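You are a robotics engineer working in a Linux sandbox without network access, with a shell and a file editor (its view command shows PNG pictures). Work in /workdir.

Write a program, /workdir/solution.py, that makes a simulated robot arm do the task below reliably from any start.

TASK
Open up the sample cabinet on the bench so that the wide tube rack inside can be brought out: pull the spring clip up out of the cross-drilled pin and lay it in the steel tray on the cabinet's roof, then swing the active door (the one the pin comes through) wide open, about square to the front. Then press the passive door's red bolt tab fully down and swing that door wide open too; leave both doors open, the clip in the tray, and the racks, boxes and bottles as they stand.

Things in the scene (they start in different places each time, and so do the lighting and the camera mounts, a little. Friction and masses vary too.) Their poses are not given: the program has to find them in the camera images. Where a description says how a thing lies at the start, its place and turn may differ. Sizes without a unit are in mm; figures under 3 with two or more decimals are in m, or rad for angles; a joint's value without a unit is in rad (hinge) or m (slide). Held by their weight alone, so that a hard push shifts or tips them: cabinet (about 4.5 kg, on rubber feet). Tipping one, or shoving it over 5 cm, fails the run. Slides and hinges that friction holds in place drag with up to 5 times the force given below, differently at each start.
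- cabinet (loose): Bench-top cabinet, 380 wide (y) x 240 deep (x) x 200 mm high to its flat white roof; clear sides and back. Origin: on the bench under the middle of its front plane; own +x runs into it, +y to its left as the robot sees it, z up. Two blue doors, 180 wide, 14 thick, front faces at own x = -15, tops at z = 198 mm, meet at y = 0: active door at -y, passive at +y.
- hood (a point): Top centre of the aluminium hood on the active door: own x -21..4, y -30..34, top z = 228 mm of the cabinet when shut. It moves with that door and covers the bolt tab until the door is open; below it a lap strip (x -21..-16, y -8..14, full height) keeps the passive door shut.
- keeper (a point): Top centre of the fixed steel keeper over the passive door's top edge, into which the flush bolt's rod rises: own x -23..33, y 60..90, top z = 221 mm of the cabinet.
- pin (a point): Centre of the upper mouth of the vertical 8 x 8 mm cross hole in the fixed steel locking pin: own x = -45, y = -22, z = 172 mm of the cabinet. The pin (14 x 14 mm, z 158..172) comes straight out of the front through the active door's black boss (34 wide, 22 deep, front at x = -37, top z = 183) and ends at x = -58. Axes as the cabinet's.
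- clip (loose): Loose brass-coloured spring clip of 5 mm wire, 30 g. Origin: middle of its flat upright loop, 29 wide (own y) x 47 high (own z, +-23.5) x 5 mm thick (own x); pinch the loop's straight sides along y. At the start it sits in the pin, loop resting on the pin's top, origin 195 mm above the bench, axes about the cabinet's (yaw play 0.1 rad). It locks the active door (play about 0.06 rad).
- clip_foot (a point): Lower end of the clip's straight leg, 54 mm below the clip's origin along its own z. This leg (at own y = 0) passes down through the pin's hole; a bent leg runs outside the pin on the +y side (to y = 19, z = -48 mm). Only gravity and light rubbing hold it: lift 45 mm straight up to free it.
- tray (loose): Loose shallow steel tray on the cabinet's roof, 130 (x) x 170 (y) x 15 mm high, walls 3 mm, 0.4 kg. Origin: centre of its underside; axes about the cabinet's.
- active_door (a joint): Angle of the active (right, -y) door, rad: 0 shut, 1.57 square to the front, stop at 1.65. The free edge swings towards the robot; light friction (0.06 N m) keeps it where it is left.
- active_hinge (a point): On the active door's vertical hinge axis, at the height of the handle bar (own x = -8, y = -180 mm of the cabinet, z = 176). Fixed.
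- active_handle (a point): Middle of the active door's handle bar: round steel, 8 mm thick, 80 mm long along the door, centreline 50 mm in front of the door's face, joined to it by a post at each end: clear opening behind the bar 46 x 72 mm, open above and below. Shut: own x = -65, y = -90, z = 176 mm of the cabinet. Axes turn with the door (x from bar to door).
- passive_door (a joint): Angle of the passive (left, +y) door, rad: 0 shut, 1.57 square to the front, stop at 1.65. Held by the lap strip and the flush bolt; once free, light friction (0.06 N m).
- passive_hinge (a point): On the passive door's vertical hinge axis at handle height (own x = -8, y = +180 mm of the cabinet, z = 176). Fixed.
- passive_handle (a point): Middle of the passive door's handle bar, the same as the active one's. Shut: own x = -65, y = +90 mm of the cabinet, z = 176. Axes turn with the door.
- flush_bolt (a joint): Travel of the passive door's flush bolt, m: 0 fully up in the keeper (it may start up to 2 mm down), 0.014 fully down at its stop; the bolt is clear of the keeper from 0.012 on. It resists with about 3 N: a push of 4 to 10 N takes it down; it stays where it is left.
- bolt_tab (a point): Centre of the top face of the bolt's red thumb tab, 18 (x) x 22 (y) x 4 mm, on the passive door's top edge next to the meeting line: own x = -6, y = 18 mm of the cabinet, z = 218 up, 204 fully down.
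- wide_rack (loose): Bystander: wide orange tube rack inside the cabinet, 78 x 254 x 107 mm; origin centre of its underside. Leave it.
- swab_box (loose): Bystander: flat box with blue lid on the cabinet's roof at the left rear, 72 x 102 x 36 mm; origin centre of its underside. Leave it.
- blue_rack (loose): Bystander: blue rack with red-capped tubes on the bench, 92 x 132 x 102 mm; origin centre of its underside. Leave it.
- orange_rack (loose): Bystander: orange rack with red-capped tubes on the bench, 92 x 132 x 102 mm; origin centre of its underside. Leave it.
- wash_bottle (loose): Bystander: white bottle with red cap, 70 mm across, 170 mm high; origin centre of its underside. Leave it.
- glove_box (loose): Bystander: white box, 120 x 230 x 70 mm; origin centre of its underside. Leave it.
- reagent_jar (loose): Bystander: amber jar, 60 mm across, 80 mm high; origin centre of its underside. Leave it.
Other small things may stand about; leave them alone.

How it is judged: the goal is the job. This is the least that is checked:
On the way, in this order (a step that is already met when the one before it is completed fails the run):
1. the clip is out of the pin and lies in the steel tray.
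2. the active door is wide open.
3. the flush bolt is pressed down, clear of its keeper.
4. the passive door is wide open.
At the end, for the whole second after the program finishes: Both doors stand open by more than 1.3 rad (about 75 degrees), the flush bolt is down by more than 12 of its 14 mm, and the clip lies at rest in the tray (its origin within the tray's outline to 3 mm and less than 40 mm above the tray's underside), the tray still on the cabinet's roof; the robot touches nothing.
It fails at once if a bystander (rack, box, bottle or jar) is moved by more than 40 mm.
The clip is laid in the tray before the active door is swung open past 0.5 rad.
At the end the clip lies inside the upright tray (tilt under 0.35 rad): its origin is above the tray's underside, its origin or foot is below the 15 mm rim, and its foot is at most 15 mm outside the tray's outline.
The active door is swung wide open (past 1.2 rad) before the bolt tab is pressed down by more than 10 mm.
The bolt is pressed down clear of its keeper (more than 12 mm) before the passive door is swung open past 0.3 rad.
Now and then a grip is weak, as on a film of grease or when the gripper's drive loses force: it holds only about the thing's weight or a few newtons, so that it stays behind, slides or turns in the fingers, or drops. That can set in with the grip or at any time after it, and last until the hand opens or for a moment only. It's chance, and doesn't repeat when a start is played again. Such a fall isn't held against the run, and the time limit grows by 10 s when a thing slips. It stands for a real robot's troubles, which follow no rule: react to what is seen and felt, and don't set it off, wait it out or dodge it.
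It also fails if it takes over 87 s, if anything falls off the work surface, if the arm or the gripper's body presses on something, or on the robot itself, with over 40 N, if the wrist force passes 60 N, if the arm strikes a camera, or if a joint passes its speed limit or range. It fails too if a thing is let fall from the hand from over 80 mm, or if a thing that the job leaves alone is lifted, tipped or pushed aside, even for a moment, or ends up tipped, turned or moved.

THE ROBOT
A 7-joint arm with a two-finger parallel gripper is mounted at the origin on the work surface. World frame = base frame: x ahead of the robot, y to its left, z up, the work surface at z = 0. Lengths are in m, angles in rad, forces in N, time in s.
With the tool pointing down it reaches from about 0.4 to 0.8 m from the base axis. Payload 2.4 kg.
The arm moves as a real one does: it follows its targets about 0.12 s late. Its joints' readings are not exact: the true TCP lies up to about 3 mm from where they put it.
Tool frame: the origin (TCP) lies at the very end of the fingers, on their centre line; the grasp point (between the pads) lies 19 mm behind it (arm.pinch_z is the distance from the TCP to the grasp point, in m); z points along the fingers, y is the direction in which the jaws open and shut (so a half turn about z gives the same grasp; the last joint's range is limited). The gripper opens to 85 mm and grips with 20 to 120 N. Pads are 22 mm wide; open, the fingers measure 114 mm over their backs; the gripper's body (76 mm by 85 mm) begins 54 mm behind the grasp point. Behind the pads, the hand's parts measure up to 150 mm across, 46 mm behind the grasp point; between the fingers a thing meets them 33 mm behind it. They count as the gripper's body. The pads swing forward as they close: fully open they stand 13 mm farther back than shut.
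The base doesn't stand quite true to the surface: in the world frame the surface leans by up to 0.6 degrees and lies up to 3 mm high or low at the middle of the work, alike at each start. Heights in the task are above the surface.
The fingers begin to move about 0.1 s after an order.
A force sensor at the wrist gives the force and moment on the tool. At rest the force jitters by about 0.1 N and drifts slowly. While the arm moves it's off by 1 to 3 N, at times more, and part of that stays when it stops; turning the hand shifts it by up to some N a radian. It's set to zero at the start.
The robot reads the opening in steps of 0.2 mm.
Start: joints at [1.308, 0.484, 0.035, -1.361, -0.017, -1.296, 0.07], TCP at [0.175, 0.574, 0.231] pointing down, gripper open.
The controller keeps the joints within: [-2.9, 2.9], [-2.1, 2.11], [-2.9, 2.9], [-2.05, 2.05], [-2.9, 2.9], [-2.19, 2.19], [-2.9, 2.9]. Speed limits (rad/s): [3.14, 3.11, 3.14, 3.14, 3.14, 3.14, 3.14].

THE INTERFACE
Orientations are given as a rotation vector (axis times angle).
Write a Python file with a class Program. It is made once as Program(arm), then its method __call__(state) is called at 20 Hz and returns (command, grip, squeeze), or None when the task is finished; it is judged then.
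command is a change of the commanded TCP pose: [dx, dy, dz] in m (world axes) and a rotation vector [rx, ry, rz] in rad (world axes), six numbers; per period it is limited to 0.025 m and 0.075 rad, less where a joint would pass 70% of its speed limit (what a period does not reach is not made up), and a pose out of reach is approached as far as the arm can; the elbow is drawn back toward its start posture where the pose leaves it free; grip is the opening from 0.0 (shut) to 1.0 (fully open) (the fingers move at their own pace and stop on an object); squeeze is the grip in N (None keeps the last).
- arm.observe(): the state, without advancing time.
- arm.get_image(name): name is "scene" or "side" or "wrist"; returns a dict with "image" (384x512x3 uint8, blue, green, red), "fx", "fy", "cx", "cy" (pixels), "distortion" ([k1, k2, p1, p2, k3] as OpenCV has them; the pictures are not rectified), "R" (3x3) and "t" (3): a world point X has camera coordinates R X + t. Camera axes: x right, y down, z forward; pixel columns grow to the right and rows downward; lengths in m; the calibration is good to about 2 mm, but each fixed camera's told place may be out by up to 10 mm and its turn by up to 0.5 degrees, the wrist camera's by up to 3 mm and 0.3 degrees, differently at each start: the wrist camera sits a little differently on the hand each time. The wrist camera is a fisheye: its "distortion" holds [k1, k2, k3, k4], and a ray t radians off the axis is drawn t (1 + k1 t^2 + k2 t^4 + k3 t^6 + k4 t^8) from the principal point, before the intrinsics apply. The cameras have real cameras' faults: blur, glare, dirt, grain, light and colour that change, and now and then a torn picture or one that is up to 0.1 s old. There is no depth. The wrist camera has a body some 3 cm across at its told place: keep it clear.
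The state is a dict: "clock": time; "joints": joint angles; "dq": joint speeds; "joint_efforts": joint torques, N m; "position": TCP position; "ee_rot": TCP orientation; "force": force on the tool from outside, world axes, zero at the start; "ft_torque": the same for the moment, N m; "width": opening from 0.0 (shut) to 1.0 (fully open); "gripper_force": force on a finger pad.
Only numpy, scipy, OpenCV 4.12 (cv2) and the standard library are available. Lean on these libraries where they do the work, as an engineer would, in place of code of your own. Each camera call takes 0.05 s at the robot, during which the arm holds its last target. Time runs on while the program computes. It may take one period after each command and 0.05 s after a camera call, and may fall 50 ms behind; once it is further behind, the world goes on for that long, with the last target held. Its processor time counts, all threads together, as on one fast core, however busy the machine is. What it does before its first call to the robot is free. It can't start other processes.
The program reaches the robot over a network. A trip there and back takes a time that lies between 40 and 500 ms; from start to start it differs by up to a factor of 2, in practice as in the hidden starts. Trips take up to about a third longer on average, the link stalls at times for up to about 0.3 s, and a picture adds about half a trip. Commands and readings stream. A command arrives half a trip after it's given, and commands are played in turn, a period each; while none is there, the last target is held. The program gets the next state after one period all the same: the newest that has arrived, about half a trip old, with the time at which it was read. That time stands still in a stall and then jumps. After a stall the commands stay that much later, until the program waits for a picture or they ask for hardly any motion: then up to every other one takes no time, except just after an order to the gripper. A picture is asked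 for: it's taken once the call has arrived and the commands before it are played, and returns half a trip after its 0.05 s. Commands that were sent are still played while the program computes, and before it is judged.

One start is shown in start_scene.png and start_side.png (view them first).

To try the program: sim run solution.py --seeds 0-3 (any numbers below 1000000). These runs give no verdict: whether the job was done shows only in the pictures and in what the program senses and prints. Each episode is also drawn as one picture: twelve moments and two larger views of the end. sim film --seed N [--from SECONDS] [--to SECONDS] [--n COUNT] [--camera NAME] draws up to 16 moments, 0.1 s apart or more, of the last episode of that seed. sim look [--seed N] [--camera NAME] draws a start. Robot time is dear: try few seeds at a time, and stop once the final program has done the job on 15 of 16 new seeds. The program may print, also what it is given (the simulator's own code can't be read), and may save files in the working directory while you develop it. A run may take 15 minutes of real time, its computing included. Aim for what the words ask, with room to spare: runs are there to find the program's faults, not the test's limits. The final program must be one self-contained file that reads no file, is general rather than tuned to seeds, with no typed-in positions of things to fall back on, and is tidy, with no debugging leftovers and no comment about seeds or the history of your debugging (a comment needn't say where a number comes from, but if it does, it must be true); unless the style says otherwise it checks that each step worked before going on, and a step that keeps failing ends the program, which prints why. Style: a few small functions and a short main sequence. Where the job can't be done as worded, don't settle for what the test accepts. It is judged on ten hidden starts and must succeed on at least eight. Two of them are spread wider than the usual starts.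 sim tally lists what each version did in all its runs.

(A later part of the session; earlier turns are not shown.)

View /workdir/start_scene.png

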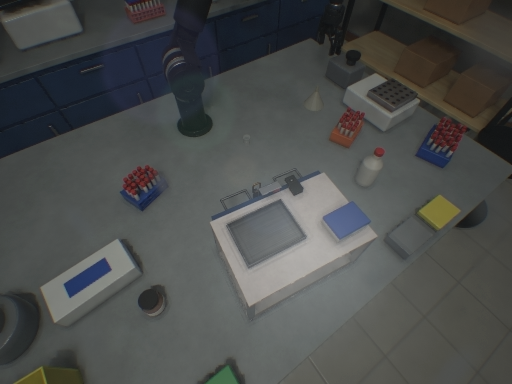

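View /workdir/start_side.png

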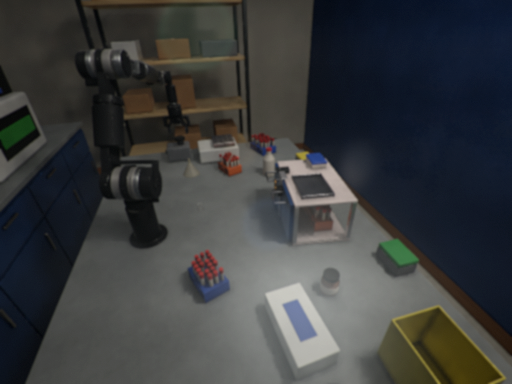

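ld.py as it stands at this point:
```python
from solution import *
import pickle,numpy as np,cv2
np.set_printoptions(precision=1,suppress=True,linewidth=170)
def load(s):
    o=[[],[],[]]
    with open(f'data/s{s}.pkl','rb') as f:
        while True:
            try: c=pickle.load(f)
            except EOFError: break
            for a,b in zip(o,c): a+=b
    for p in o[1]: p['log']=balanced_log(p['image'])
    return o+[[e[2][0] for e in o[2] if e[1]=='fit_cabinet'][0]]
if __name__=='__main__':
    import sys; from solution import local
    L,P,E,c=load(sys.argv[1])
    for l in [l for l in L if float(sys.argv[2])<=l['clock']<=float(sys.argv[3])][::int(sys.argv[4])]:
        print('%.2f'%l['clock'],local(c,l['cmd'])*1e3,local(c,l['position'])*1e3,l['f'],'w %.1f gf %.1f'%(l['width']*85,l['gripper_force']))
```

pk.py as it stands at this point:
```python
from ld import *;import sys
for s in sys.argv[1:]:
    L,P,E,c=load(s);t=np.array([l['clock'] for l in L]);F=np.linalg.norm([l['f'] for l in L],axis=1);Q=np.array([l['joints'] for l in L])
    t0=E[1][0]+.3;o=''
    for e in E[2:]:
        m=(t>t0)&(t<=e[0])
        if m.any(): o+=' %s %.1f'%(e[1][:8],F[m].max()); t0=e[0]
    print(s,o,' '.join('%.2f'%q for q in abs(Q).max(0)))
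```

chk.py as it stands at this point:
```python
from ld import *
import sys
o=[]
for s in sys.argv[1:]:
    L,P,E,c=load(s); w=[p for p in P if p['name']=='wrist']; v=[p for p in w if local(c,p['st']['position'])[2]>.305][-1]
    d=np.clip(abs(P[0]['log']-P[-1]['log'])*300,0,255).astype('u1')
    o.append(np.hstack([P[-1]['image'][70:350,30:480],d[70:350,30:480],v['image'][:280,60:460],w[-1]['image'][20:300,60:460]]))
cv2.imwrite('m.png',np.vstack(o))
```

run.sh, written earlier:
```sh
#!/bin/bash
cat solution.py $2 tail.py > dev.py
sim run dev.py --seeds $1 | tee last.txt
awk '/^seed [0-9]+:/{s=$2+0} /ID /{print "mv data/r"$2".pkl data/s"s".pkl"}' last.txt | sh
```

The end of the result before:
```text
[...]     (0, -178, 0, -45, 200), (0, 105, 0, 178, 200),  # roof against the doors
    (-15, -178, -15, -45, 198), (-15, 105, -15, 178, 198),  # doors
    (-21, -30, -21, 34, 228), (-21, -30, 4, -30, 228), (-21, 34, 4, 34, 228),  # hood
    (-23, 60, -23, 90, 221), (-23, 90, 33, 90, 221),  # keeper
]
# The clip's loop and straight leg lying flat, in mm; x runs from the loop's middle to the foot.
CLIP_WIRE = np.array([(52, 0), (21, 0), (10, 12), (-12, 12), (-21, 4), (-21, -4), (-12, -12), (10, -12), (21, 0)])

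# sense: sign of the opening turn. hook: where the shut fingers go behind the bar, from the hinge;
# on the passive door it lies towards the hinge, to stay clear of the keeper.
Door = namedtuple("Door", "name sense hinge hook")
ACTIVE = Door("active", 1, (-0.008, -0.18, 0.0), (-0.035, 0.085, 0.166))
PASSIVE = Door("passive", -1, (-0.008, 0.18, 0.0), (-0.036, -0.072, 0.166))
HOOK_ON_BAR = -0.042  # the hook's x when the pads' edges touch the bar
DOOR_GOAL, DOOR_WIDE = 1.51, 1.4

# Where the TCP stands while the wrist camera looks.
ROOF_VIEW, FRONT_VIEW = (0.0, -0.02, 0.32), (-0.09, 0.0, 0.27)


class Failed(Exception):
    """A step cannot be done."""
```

```bash
cd /workdir; md5sum solution.py; cat > fin.py <<'E'
from ld import *;import sys
for s in sys.argv[1:]:
    L,P,E,c=load(s); g=lambda n:[e[2] for e in E if e[1]==n]
    t0=[e[0] for e in E if e[1]=='clip_rise'][0];t1=[e[0] for e in E if e[1]=='lay_upright_clip'][0]
    print(s,'cab %.2f %.2f %.2f'%tuple(c[[0,1,3]]),'pull',g('pull_clip'),'tray',g('clip_in_tray'),'doors',['%.2f'%a for a in g('door_angle')],'bolt',['%.1f'%((a-b)*1e3) for a,b in g('push_tab')],'min grip %.0f'%min(l['gripper_force'] for l in L if t0<=l['clock']<=t1))
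E
./run.sh 300-305 | grep 'seed.*:.*s\b\|peaks\|Stopped\|Error' | grep -v drawn; python3 fin.py 30{0..5}; python3 pk.py 30{0..5}; python3 chk.py 30{0..5}
```

View /workdir/m.png

```text
d00aa368fe4303150f316bde869ae94b  solution.py
seed 300: ran (50.84 s, 0.85 s of it while the program computed)
  peaks (forces smoothed over 0.04 s; joint_speed as a share of its limit): {'wrist_N': 21.41, 'joint_speed': 0.53}
seed 301: ran (55.59 s, 0.86 s of it while the program computed)
  peaks (forces smoothed over 0.04 s; joint_speed as a share of its limit): {'wrist_N': 22.52, 'joint_speed': 0.49}
seed 302: ran (53.57 s, 0.84 s of it while the program computed)
  peaks (forces smoothed over 0.04 s; joint_speed as a share of its limit): {'wrist_N': 21.47, 'joint_speed': 0.54}
seed 303: ran (50.69 s, 0.82 s of it while the program computed)
  peaks (forces smoothed over 0.04 s; joint_speed as a share of its limit): {'wrist_N': 21.72, 'joint_speed': 0.58}
seed 304: ran (52.77 s, 0.81 s of it while the program computed)
  peaks (forces smoothed over 0.04 s; joint_speed as a share of its limit): {'wrist_N': 21.13, 'joint_speed': 0.59}
seed 305: ran (53.97 s, 0.85 s of it while the program computed)
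  peaks (forces smoothed over 0.04 s; joint_speed as a share of its limit): {'wrist_N': 21.65, 'joint_speed': 0.54}
300 cab 0.59 0.01 -0.12 pull [True] tray [np.True_] doors ['1.55', '1.51'] bolt ['14.1'] min grip 31
301 cab 0.55 -0.15 0.18 pull [True] tray [np.True_] doors ['1.51', '1.52'] bolt ['13.4'] min grip 2
302 cab 0.54 -0.01 0.01 pull [True] tray [np.True_] doors ['1.53', '1.54'] bolt ['14.8'] min grip 31
303 cab 0.50 -0.08 -0.11 pull [True] tray [np.True_] doors ['1.55', '1.53'] bolt ['13.4'] min grip 31
304 cab 0.54 0.13 0.05 pull [True] tray [np.True_] doors ['1.53', '1.55'] bolt ['14.2'] min grip 1
305 cab 0.55 -0.00 0.02 pull [True] tray [np.True_] doors ['1.60', '1.53'] bolt ['13.4'] min grip 31
300  clip_ris 1.3 clip_ris 1.7 lay_upri 3.3 search 3.6 swing 9.2 door_ang 1.6 push_tab 19.0 press_bo 22.1 swing 3.7 door_ang 1.5 1.31 0.70 0.49 1.78 0.77 1.58 2.14
301  clip_ris 1.3 clip_ris 0.8 lay_upri 5.0 search 5.5 swing 4.7 door_ang 1.9 push_tab 18.5 press_bo 22.8 swing 9.7 door_ang 3.3 1.31 0.73 0.48 1.90 0.76 1.61 2.32
302  clip_ris 1.4 clip_ris 1.2 lay_upri 1.9 search 2.0 swing 5.2 door_ang 1.4 push_tab 18.4 press_bo 21.5 swing 9.1 door_ang 2.0 1.31 0.62 0.41 1.81 0.83 1.53 2.03
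303  clip_ris 1.4 clip_ris 0.8 lay_upri 2.9 search 3.6 swing 6.3 door_ang 1.7 push_tab 19.3 press_bo 22.6 swing 3.8 door_ang 1.4 1.31 0.52 0.48 1.88 0.93 1.50 2.06
304  clip_ris 1.6 clip_ris 1.1 lay_upri 2.0 search 2.1 swing 4.0 door_ang 1.6 push_tab 18.3 press_bo 21.1 swing 5.0 door_ang 1.5 1.31 0.60 0.40 1.87 0.85 1.51 2.22
305  clip_ris 1.4 clip_ris 0.9 lay_upri 2.8 search 3.2 swing 7.9 door_ang 6.1 push_tab 18.6 press_bo 21.9 swing 4.1 door_ang 1.8 1.31 0.62 0.41 1.80 0.83 1.52 2.03
```

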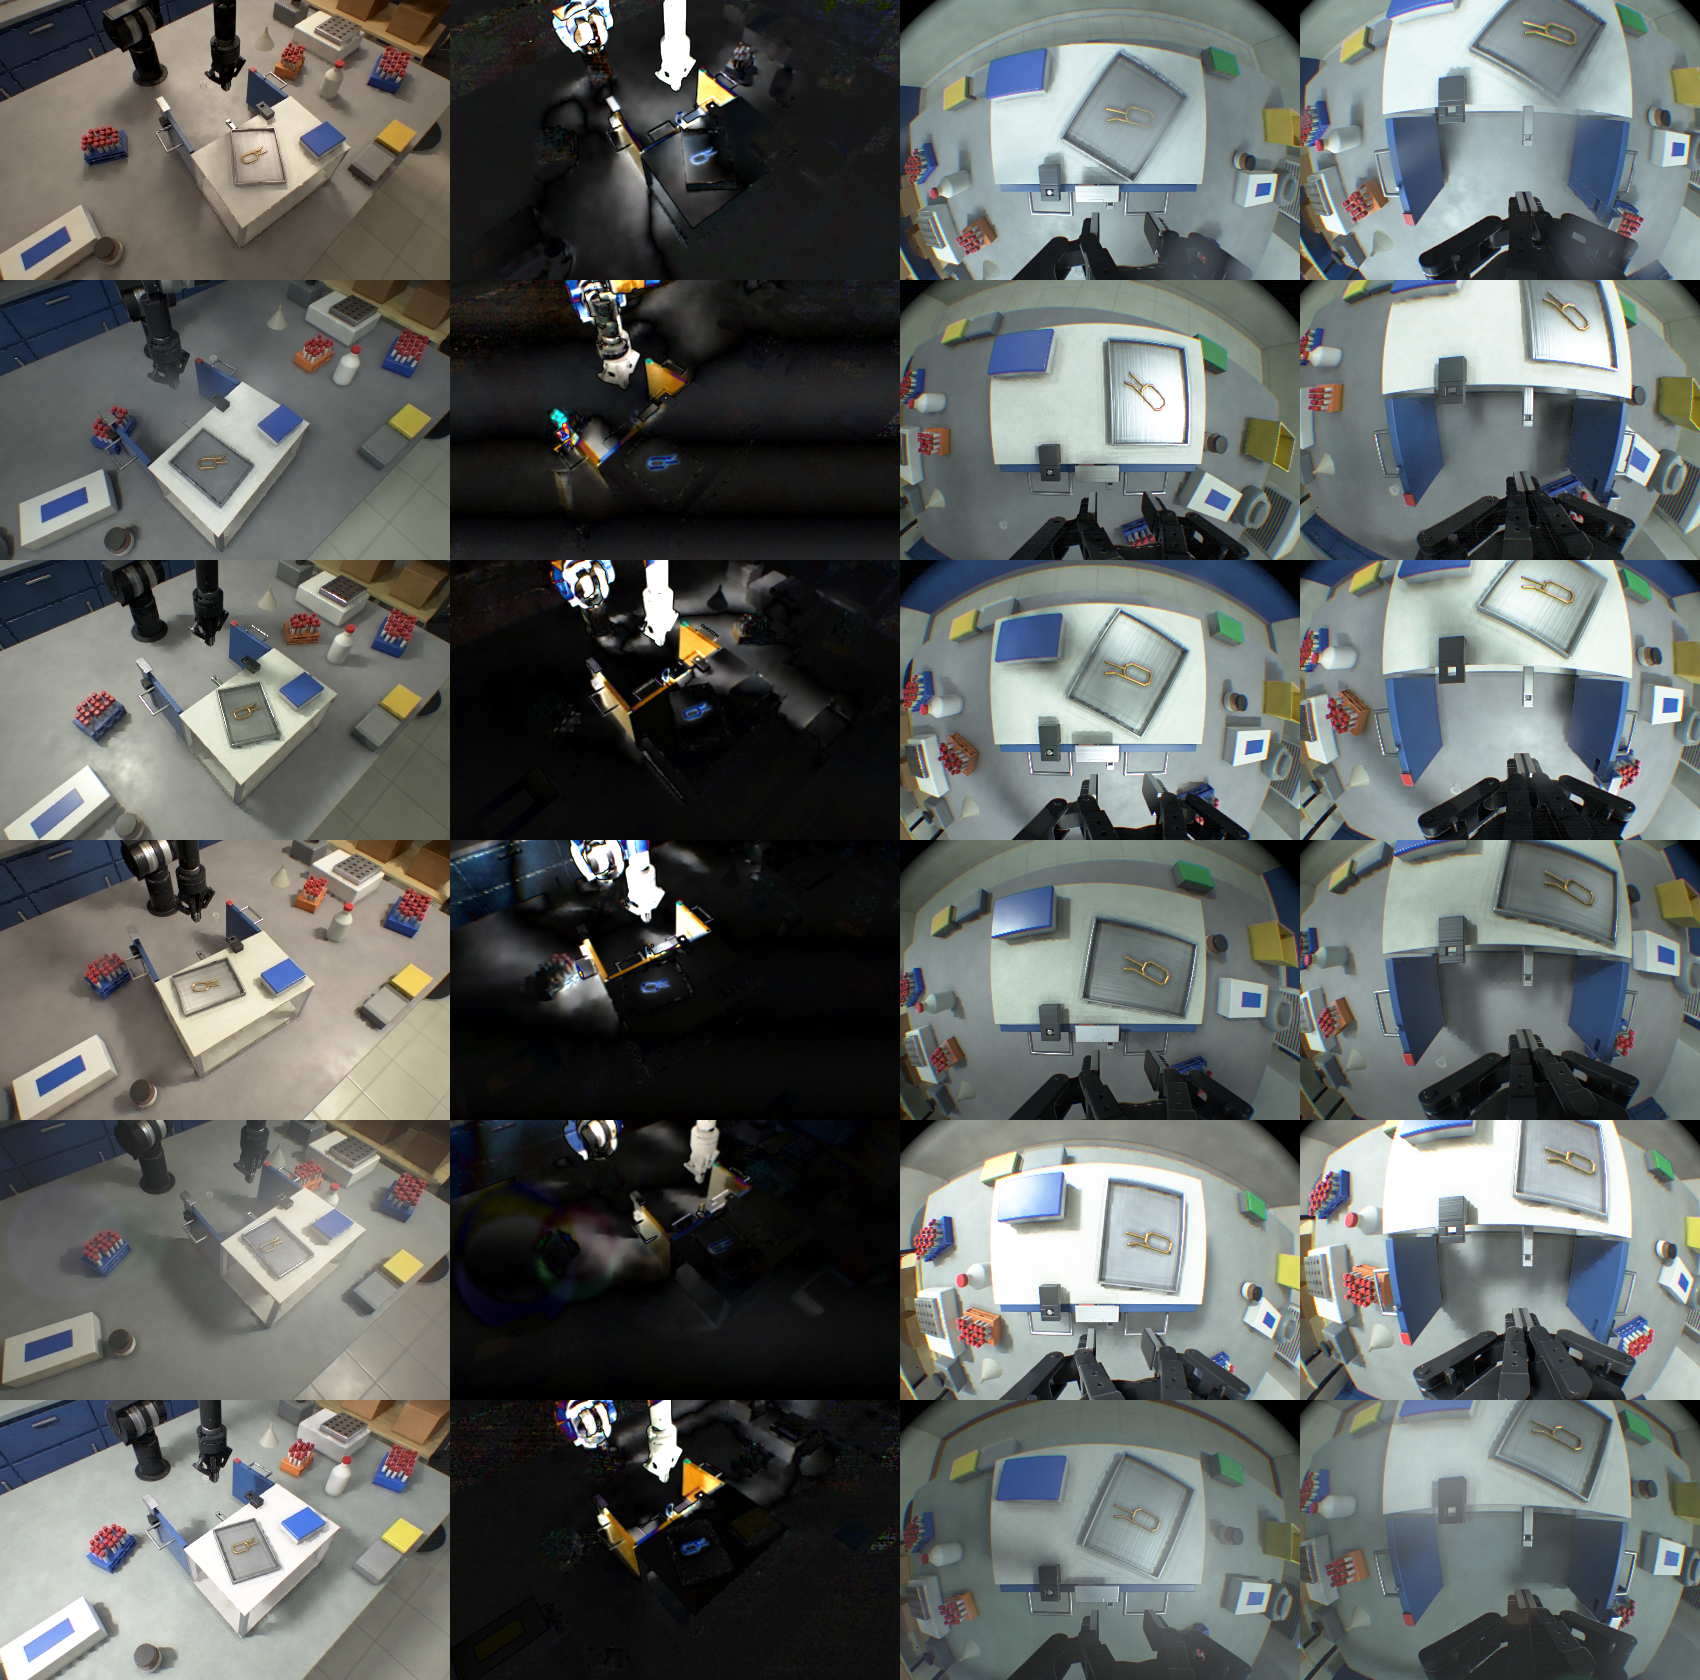

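```bash
cd /workdir; python3 - <<'E'
from ld import *
for s in (301,304):
    L,P,E,c=load(s);t0=[e[0] for e in E if e[1]=='clip_rise'][0];t1=[e[0] for e in E if e[1]=='lay_upright_clip'][0]
    w=[l for l in L if t0<=l['clock']<=t1 and l['gripper_force']<20]
    print(s,t0,t1,'weak',w[0]['clock'],w[-1]['clock'],'width',min(l['width'] for l in w)*85,max(l['width'] for l in w)*85)
o=[]
for s in (301,303):
    L,P,E,c=load(s);o.append(np.hstack([cv2.resize(p['image'][160:270,90:230],None,fx=5,fy=5,interpolation=cv2.INTER_CUBIC) for p in (P[0],P[-1])]))
cv2.imwrite('m2.png',np.vstack(o))
E
./run.sh 306-310 | grep 'seed.*:.*s\b\|peaks\|Stopped\|Error' | grep -v drawn; python3 fin.py {306..310}; python3 pk.py {306..310}; python3 chk.py {306..310}
```

View /workdir/m2.png

View /workdir/m.png

```text
301 11.6583 18.1833 weak 14.175 14.275 width 28.266978922716625 28.665105386416865
304 9.6417 16.4167 weak 10.1917 10.5333 width 28.665105386416865 28.864168618266977
seed 306: ran (56.75 s, 0.88 s of it while the program computed)
  peaks (forces smoothed over 0.04 s; joint_speed as a share of its limit): {'wrist_N': 22.4, 'joint_speed': 0.54}
seed 307: ran (54.12 s, 0.82 s of it while the program computed)
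  peaks (forces smoothed over 0.04 s; joint_speed as a share of its limit): {'wrist_N': 20.6, 'joint_speed': 0.55}
seed 308: ran (52.88 s, 0.91 s of it while the program computed)
  peaks (forces smoothed over 0.04 s; joint_speed as a share of its limit): {'wrist_N': 21.71, 'joint_speed': 0.53}
seed 309: ran (56.1 s, 0.83 s of it while the program computed)
  peaks (forces smoothed over 0.04 s; joint_speed as a share of its limit): {'wrist_N': 21.99, 'joint_speed': 0.48}
seed 310: ran (54.67 s, 0.85 s of it while the program computed)
  peaks (forces smoothed over 0.04 s; joint_speed as a share of its limit): {'wrist_N': 22.35, 'joint_speed': 0.55}
306 cab 0.55 0.06 0.15 pull [True] tray [np.True_] doors ['1.51', '1.54'] bolt ['14.2'] min grip 31
307 cab 0.51 -0.03 0.18 pull [True] tray [np.True_] doors ['1.51', '1.50'] bolt ['13.5'] min grip 29
308 cab 0.60 -0.01 -0.01 pull [True] tray [np.True_] doors ['1.49', '1.58'] bolt ['14.8'] min grip 21
309 cab 0.56 -0.15 0.04 pull [True] tray [np.True_] doors ['1.52', '1.57'] bolt ['14.5'] min grip 31
310 cab 0.58 0.17 0.07 pull [True] tray [np.True_] doors ['1.53', '1.53'] bolt ['14.2'] min grip 31
306  clip_ris 1.8 clip_ris 0.8 lay_upri 2.0 search 2.7 swing 10.7 door_ang 7.4 push_tab 18.7 press_bo 22.4 swing 4.2 door_ang 1.7 1.31 0.67 0.45 1.80 0.80 1.56 2.02
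307  clip_ris 6.9 clip_ris 7.2 lay_upri 4.9 search 5.1 swing 9.3 door_ang 7.1 push_tab 18.5 press_bo 20.7 swing 2.7 door_ang 1.4 1.31 0.54 0.44 1.96 0.91 1.50 2.22
308  clip_ris 2.5 clip_ris 2.2 lay_upri 3.1 search 3.3 swing 3.7 door_ang 1.8 push_tab 18.5 press_bo 21.6 swing 7.5 door_ang 1.3 1.31 0.75 0.51 1.67 0.74 1.62 2.00
309  clip_ris 1.3 clip_ris 1.4 lay_upri 1.7 search 2.0 swing 4.5 door_ang 2.9 push_tab 18.0 press_bo 22.1 swing 7.1 door_ang 1.5 1.31 0.73 0.49 1.80 0.76 1.61 2.19
310  clip_ris 1.6 clip_ris 0.9 lay_upri 1.8 search 2.2 swing 4.4 door_ang 1.4 push_tab 18.7 press_bo 22.6 swing 6.6 door_ang 1.7 1.31 0.71 0.51 1.77 0.76 1.60 2.21
```

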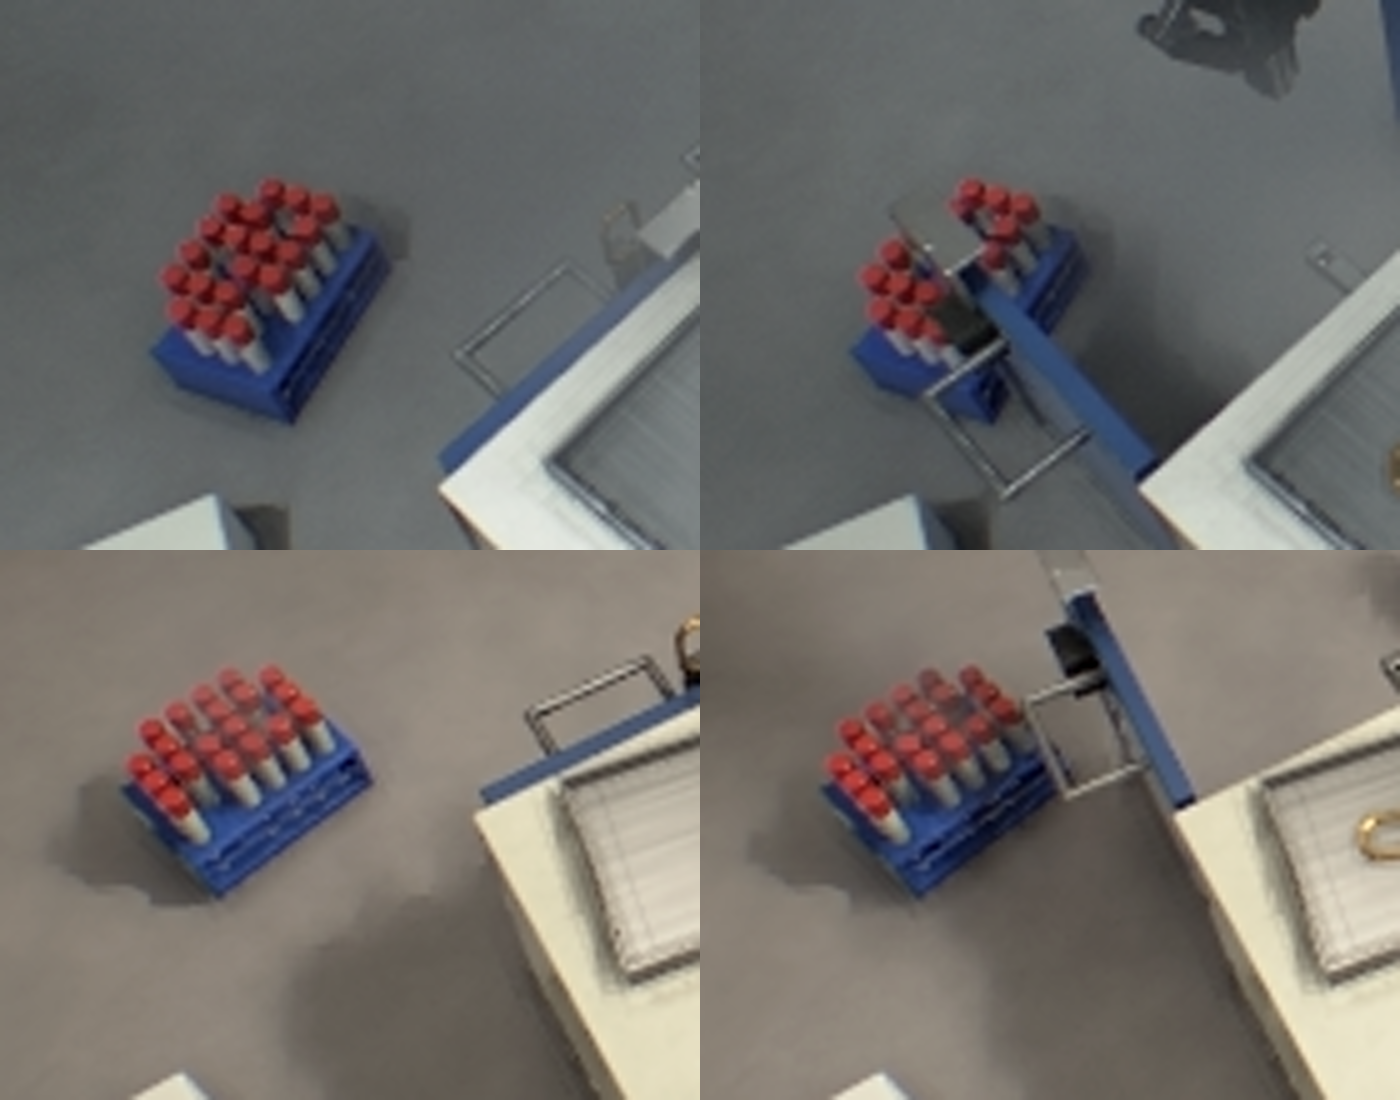

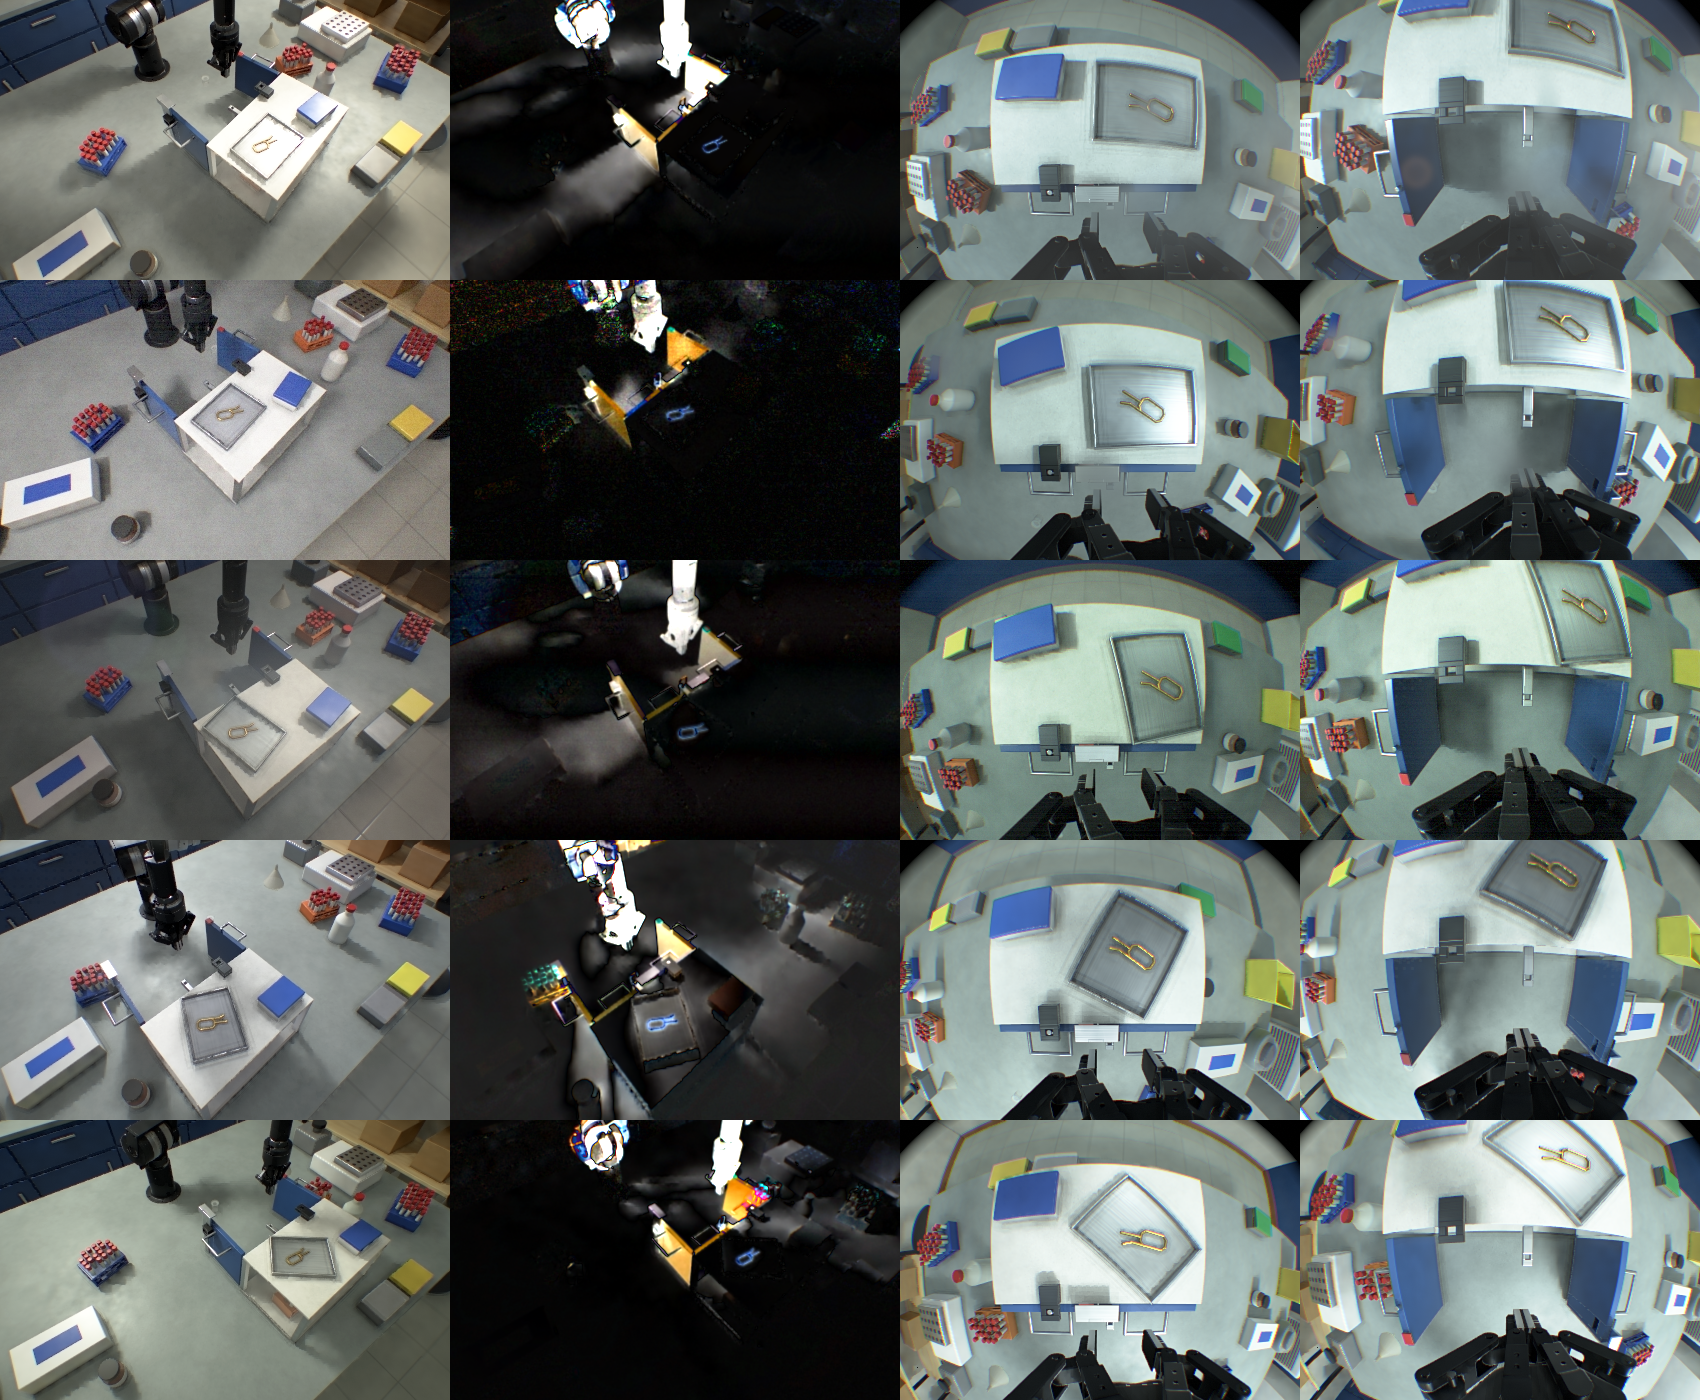

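```bash
cd /workdir; python3 - <<'E'
from ld import *
L,P,E,c=load(309);cv2.imwrite('m2.png',np.hstack([cv2.resize(p['image'][170:280,70:210],None,fx=5,fy=5,interpolation=cv2.INTER_CUBIC) for p in (P[0],P[-1])]))
a,b=[np.ascontiguousarray(p['log'][190:235,95:128,2]) for p in (P[0],P[-1])]
print(cv2.findTransformECC(a,b,np.eye(2,3,dtype='f4'),cv2.MOTION_TRANSLATION))
E
sim run solution.py --seeds 311-315 | tee last.txt; python3 - <<'E'
import cv2,numpy as np,re
im=[cv2.resize(cv2.imread(f)[675:],None,fx=.75,fy=.75,interpolation=cv2.INTER_AREA) for f in re.findall(r'/workdir/pics/\S+',open('/workdir/last.txt').read())];im.append(0*im[0])
cv2.imwrite('/workdir/m.png',np.vstack([np.hstack(im[i:i+2]) for i in (0,2,4)]))
E
md5sum solution.py; sim tally
```

View /workdir/m2.png

View /workdir/m.png

```text
(0.9964413689001519, array([[ 1. ,  0. , -0.2],
       [ 0. ,  1. ,  0. ]], dtype=float32))
seed 311: ran (54.13 s, 0.72 s of it while the program computed)
  peaks (forces smoothed over 0.04 s; joint_speed as a share of its limit): {'wrist_N': 22.89, 'joint_speed': 0.52}
seed 312: ran (54.75 s, 0.71 s of it while the program computed)
  peaks (forces smoothed over 0.04 s; joint_speed as a share of its limit): {'wrist_N': 21.58, 'joint_speed': 0.58}
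seed 313: ran (52.31 s, 0.69 s of it while the program computed)
  peaks (forces smoothed over 0.04 s; joint_speed as a share of its limit): {'wrist_N': 22.35, 'joint_speed': 0.55}
seed 314: ran (52.83 s, 0.72 s of it while the program computed)
  peaks (forces smoothed over 0.04 s; joint_speed as a share of its limit): {'wrist_N': 21.8, 'joint_speed': 0.61}
seed 315: ran (50.79 s, 0.73 s of it while the program computed)
  peaks (forces smoothed over 0.04 s; joint_speed as a share of its limit): {'wrist_N': 21.3, 'joint_speed': 0.53}
seed 311 drawn, picture: /workdir/pics/film_52_311.png
seed 312 drawn, picture: /workdir/pics/film_52_312.png
seed 313 drawn, picture: /workdir/pics/film_52_313.png
seed 314 drawn, picture: /workdir/pics/film_52_314.png
seed 315 drawn, picture: /workdir/pics/film_52_315.png
5 run
d00aa368fe4303150f316bde869ae94b  solution.py
versions 1-1: 1 runs
version 2, probe1.py: 4 runs, on seeds 0-3; peak wrist force 2 N, highest fall 0 mm, largest shift of a thing to be left alone 0 mm
version 3, dev.py: 1 runs, on seeds 0; peak wrist force 26 N, highest fall 14 mm, largest shift of a thing to be left alone 0 mm
version 4, dev.py: 4 runs, on seeds 1-4; peak wrist force 45 N, highest fall 20 mm, largest shift of a thing to be left alone 0 mm
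version 5, dev.py: 5 runs, on seeds 0-4; peak wrist force 2 N, highest fall 79 mm, largest shift of a thing to be left alone 0 mm
version 6, dev.py: 5 runs, on seeds 0-4; peak wrist force 61 N, highest fall 50 mm, largest shift of a thing to be left alone 0 mm
version 7, dev.py: 2 runs, on seeds 1-2; peak wrist force 22 N, highest fall 51 mm, largest shift of a thing to be left alone 0 mm
version 8, dev.py: 6 runs, on seeds 100-105; peak wrist force 22 N, highest fall 18 mm, largest shift of a thing to be left alone 0 mm
version 9, dev.py: 1 runs, on seeds 6; peak wrist force 3 N, highest fall 4 mm, largest shift of a thing to be left alone 0 mm
version 10, dev.py: 6 runs, on seeds 200-205; peak wrist force 22 N, highest fall 21 mm, largest shift of a thing to be left alone 0 mm
version 11, dev.py: 1 runs, on seeds 6; peak wrist force 23 N, highest fall 14 mm, largest shift of a thing to be left alone 0 mm
version 12, dev.py: 11 runs, on seeds 300-310; peak wrist force 22 N, highest fall 19 mm, largest shift of a thing to be left alone 0 mm
version 13, solution.py as it stands: 5 runs, on seeds 311-315; peak wrist force 23 N, highest fall 20 mm, largest shift of a thing to be left alone 0 mm
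```

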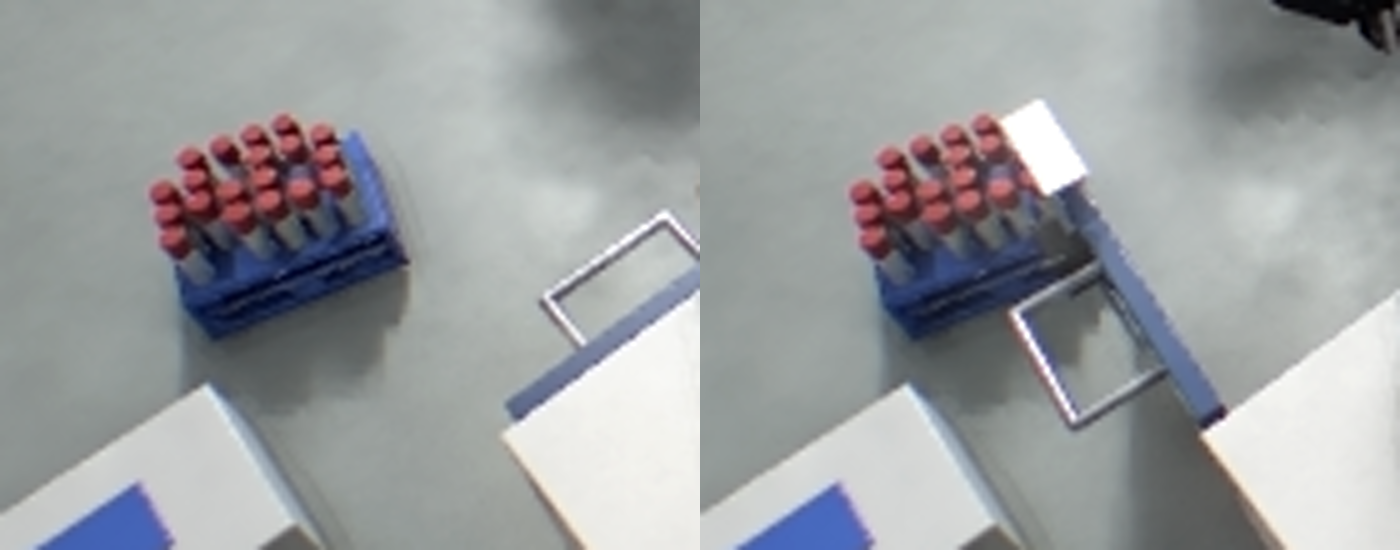

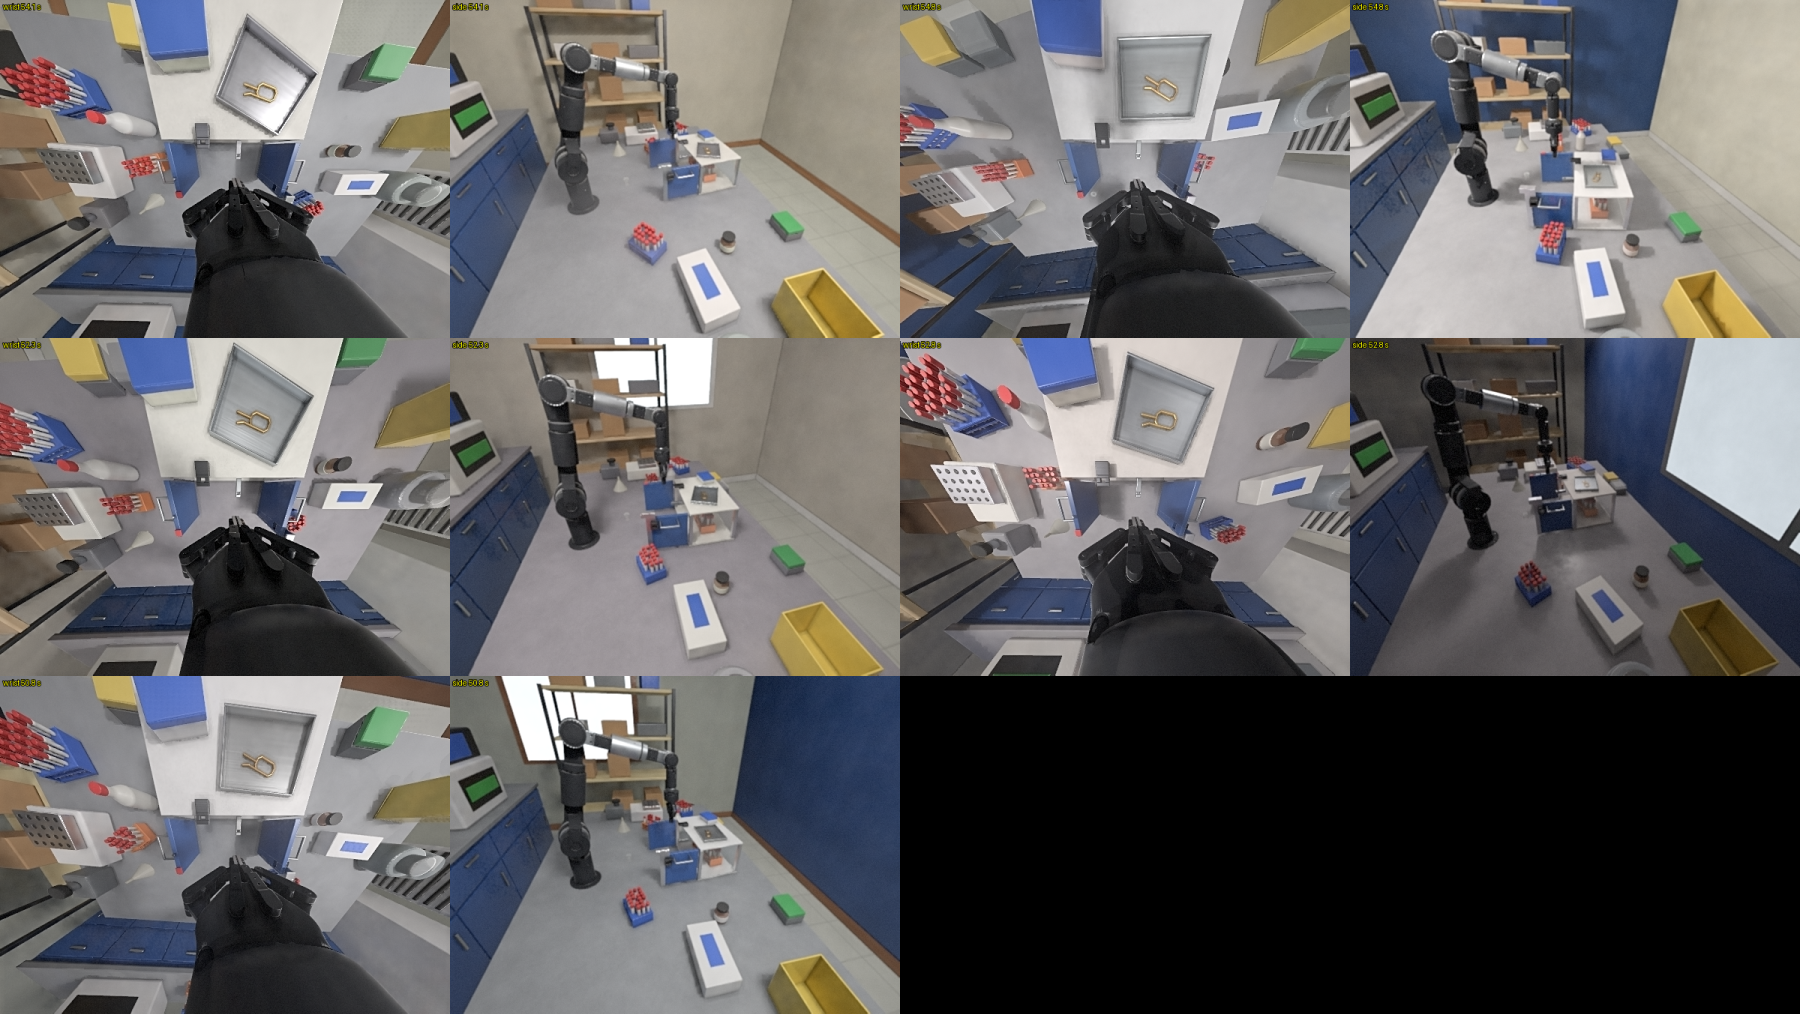

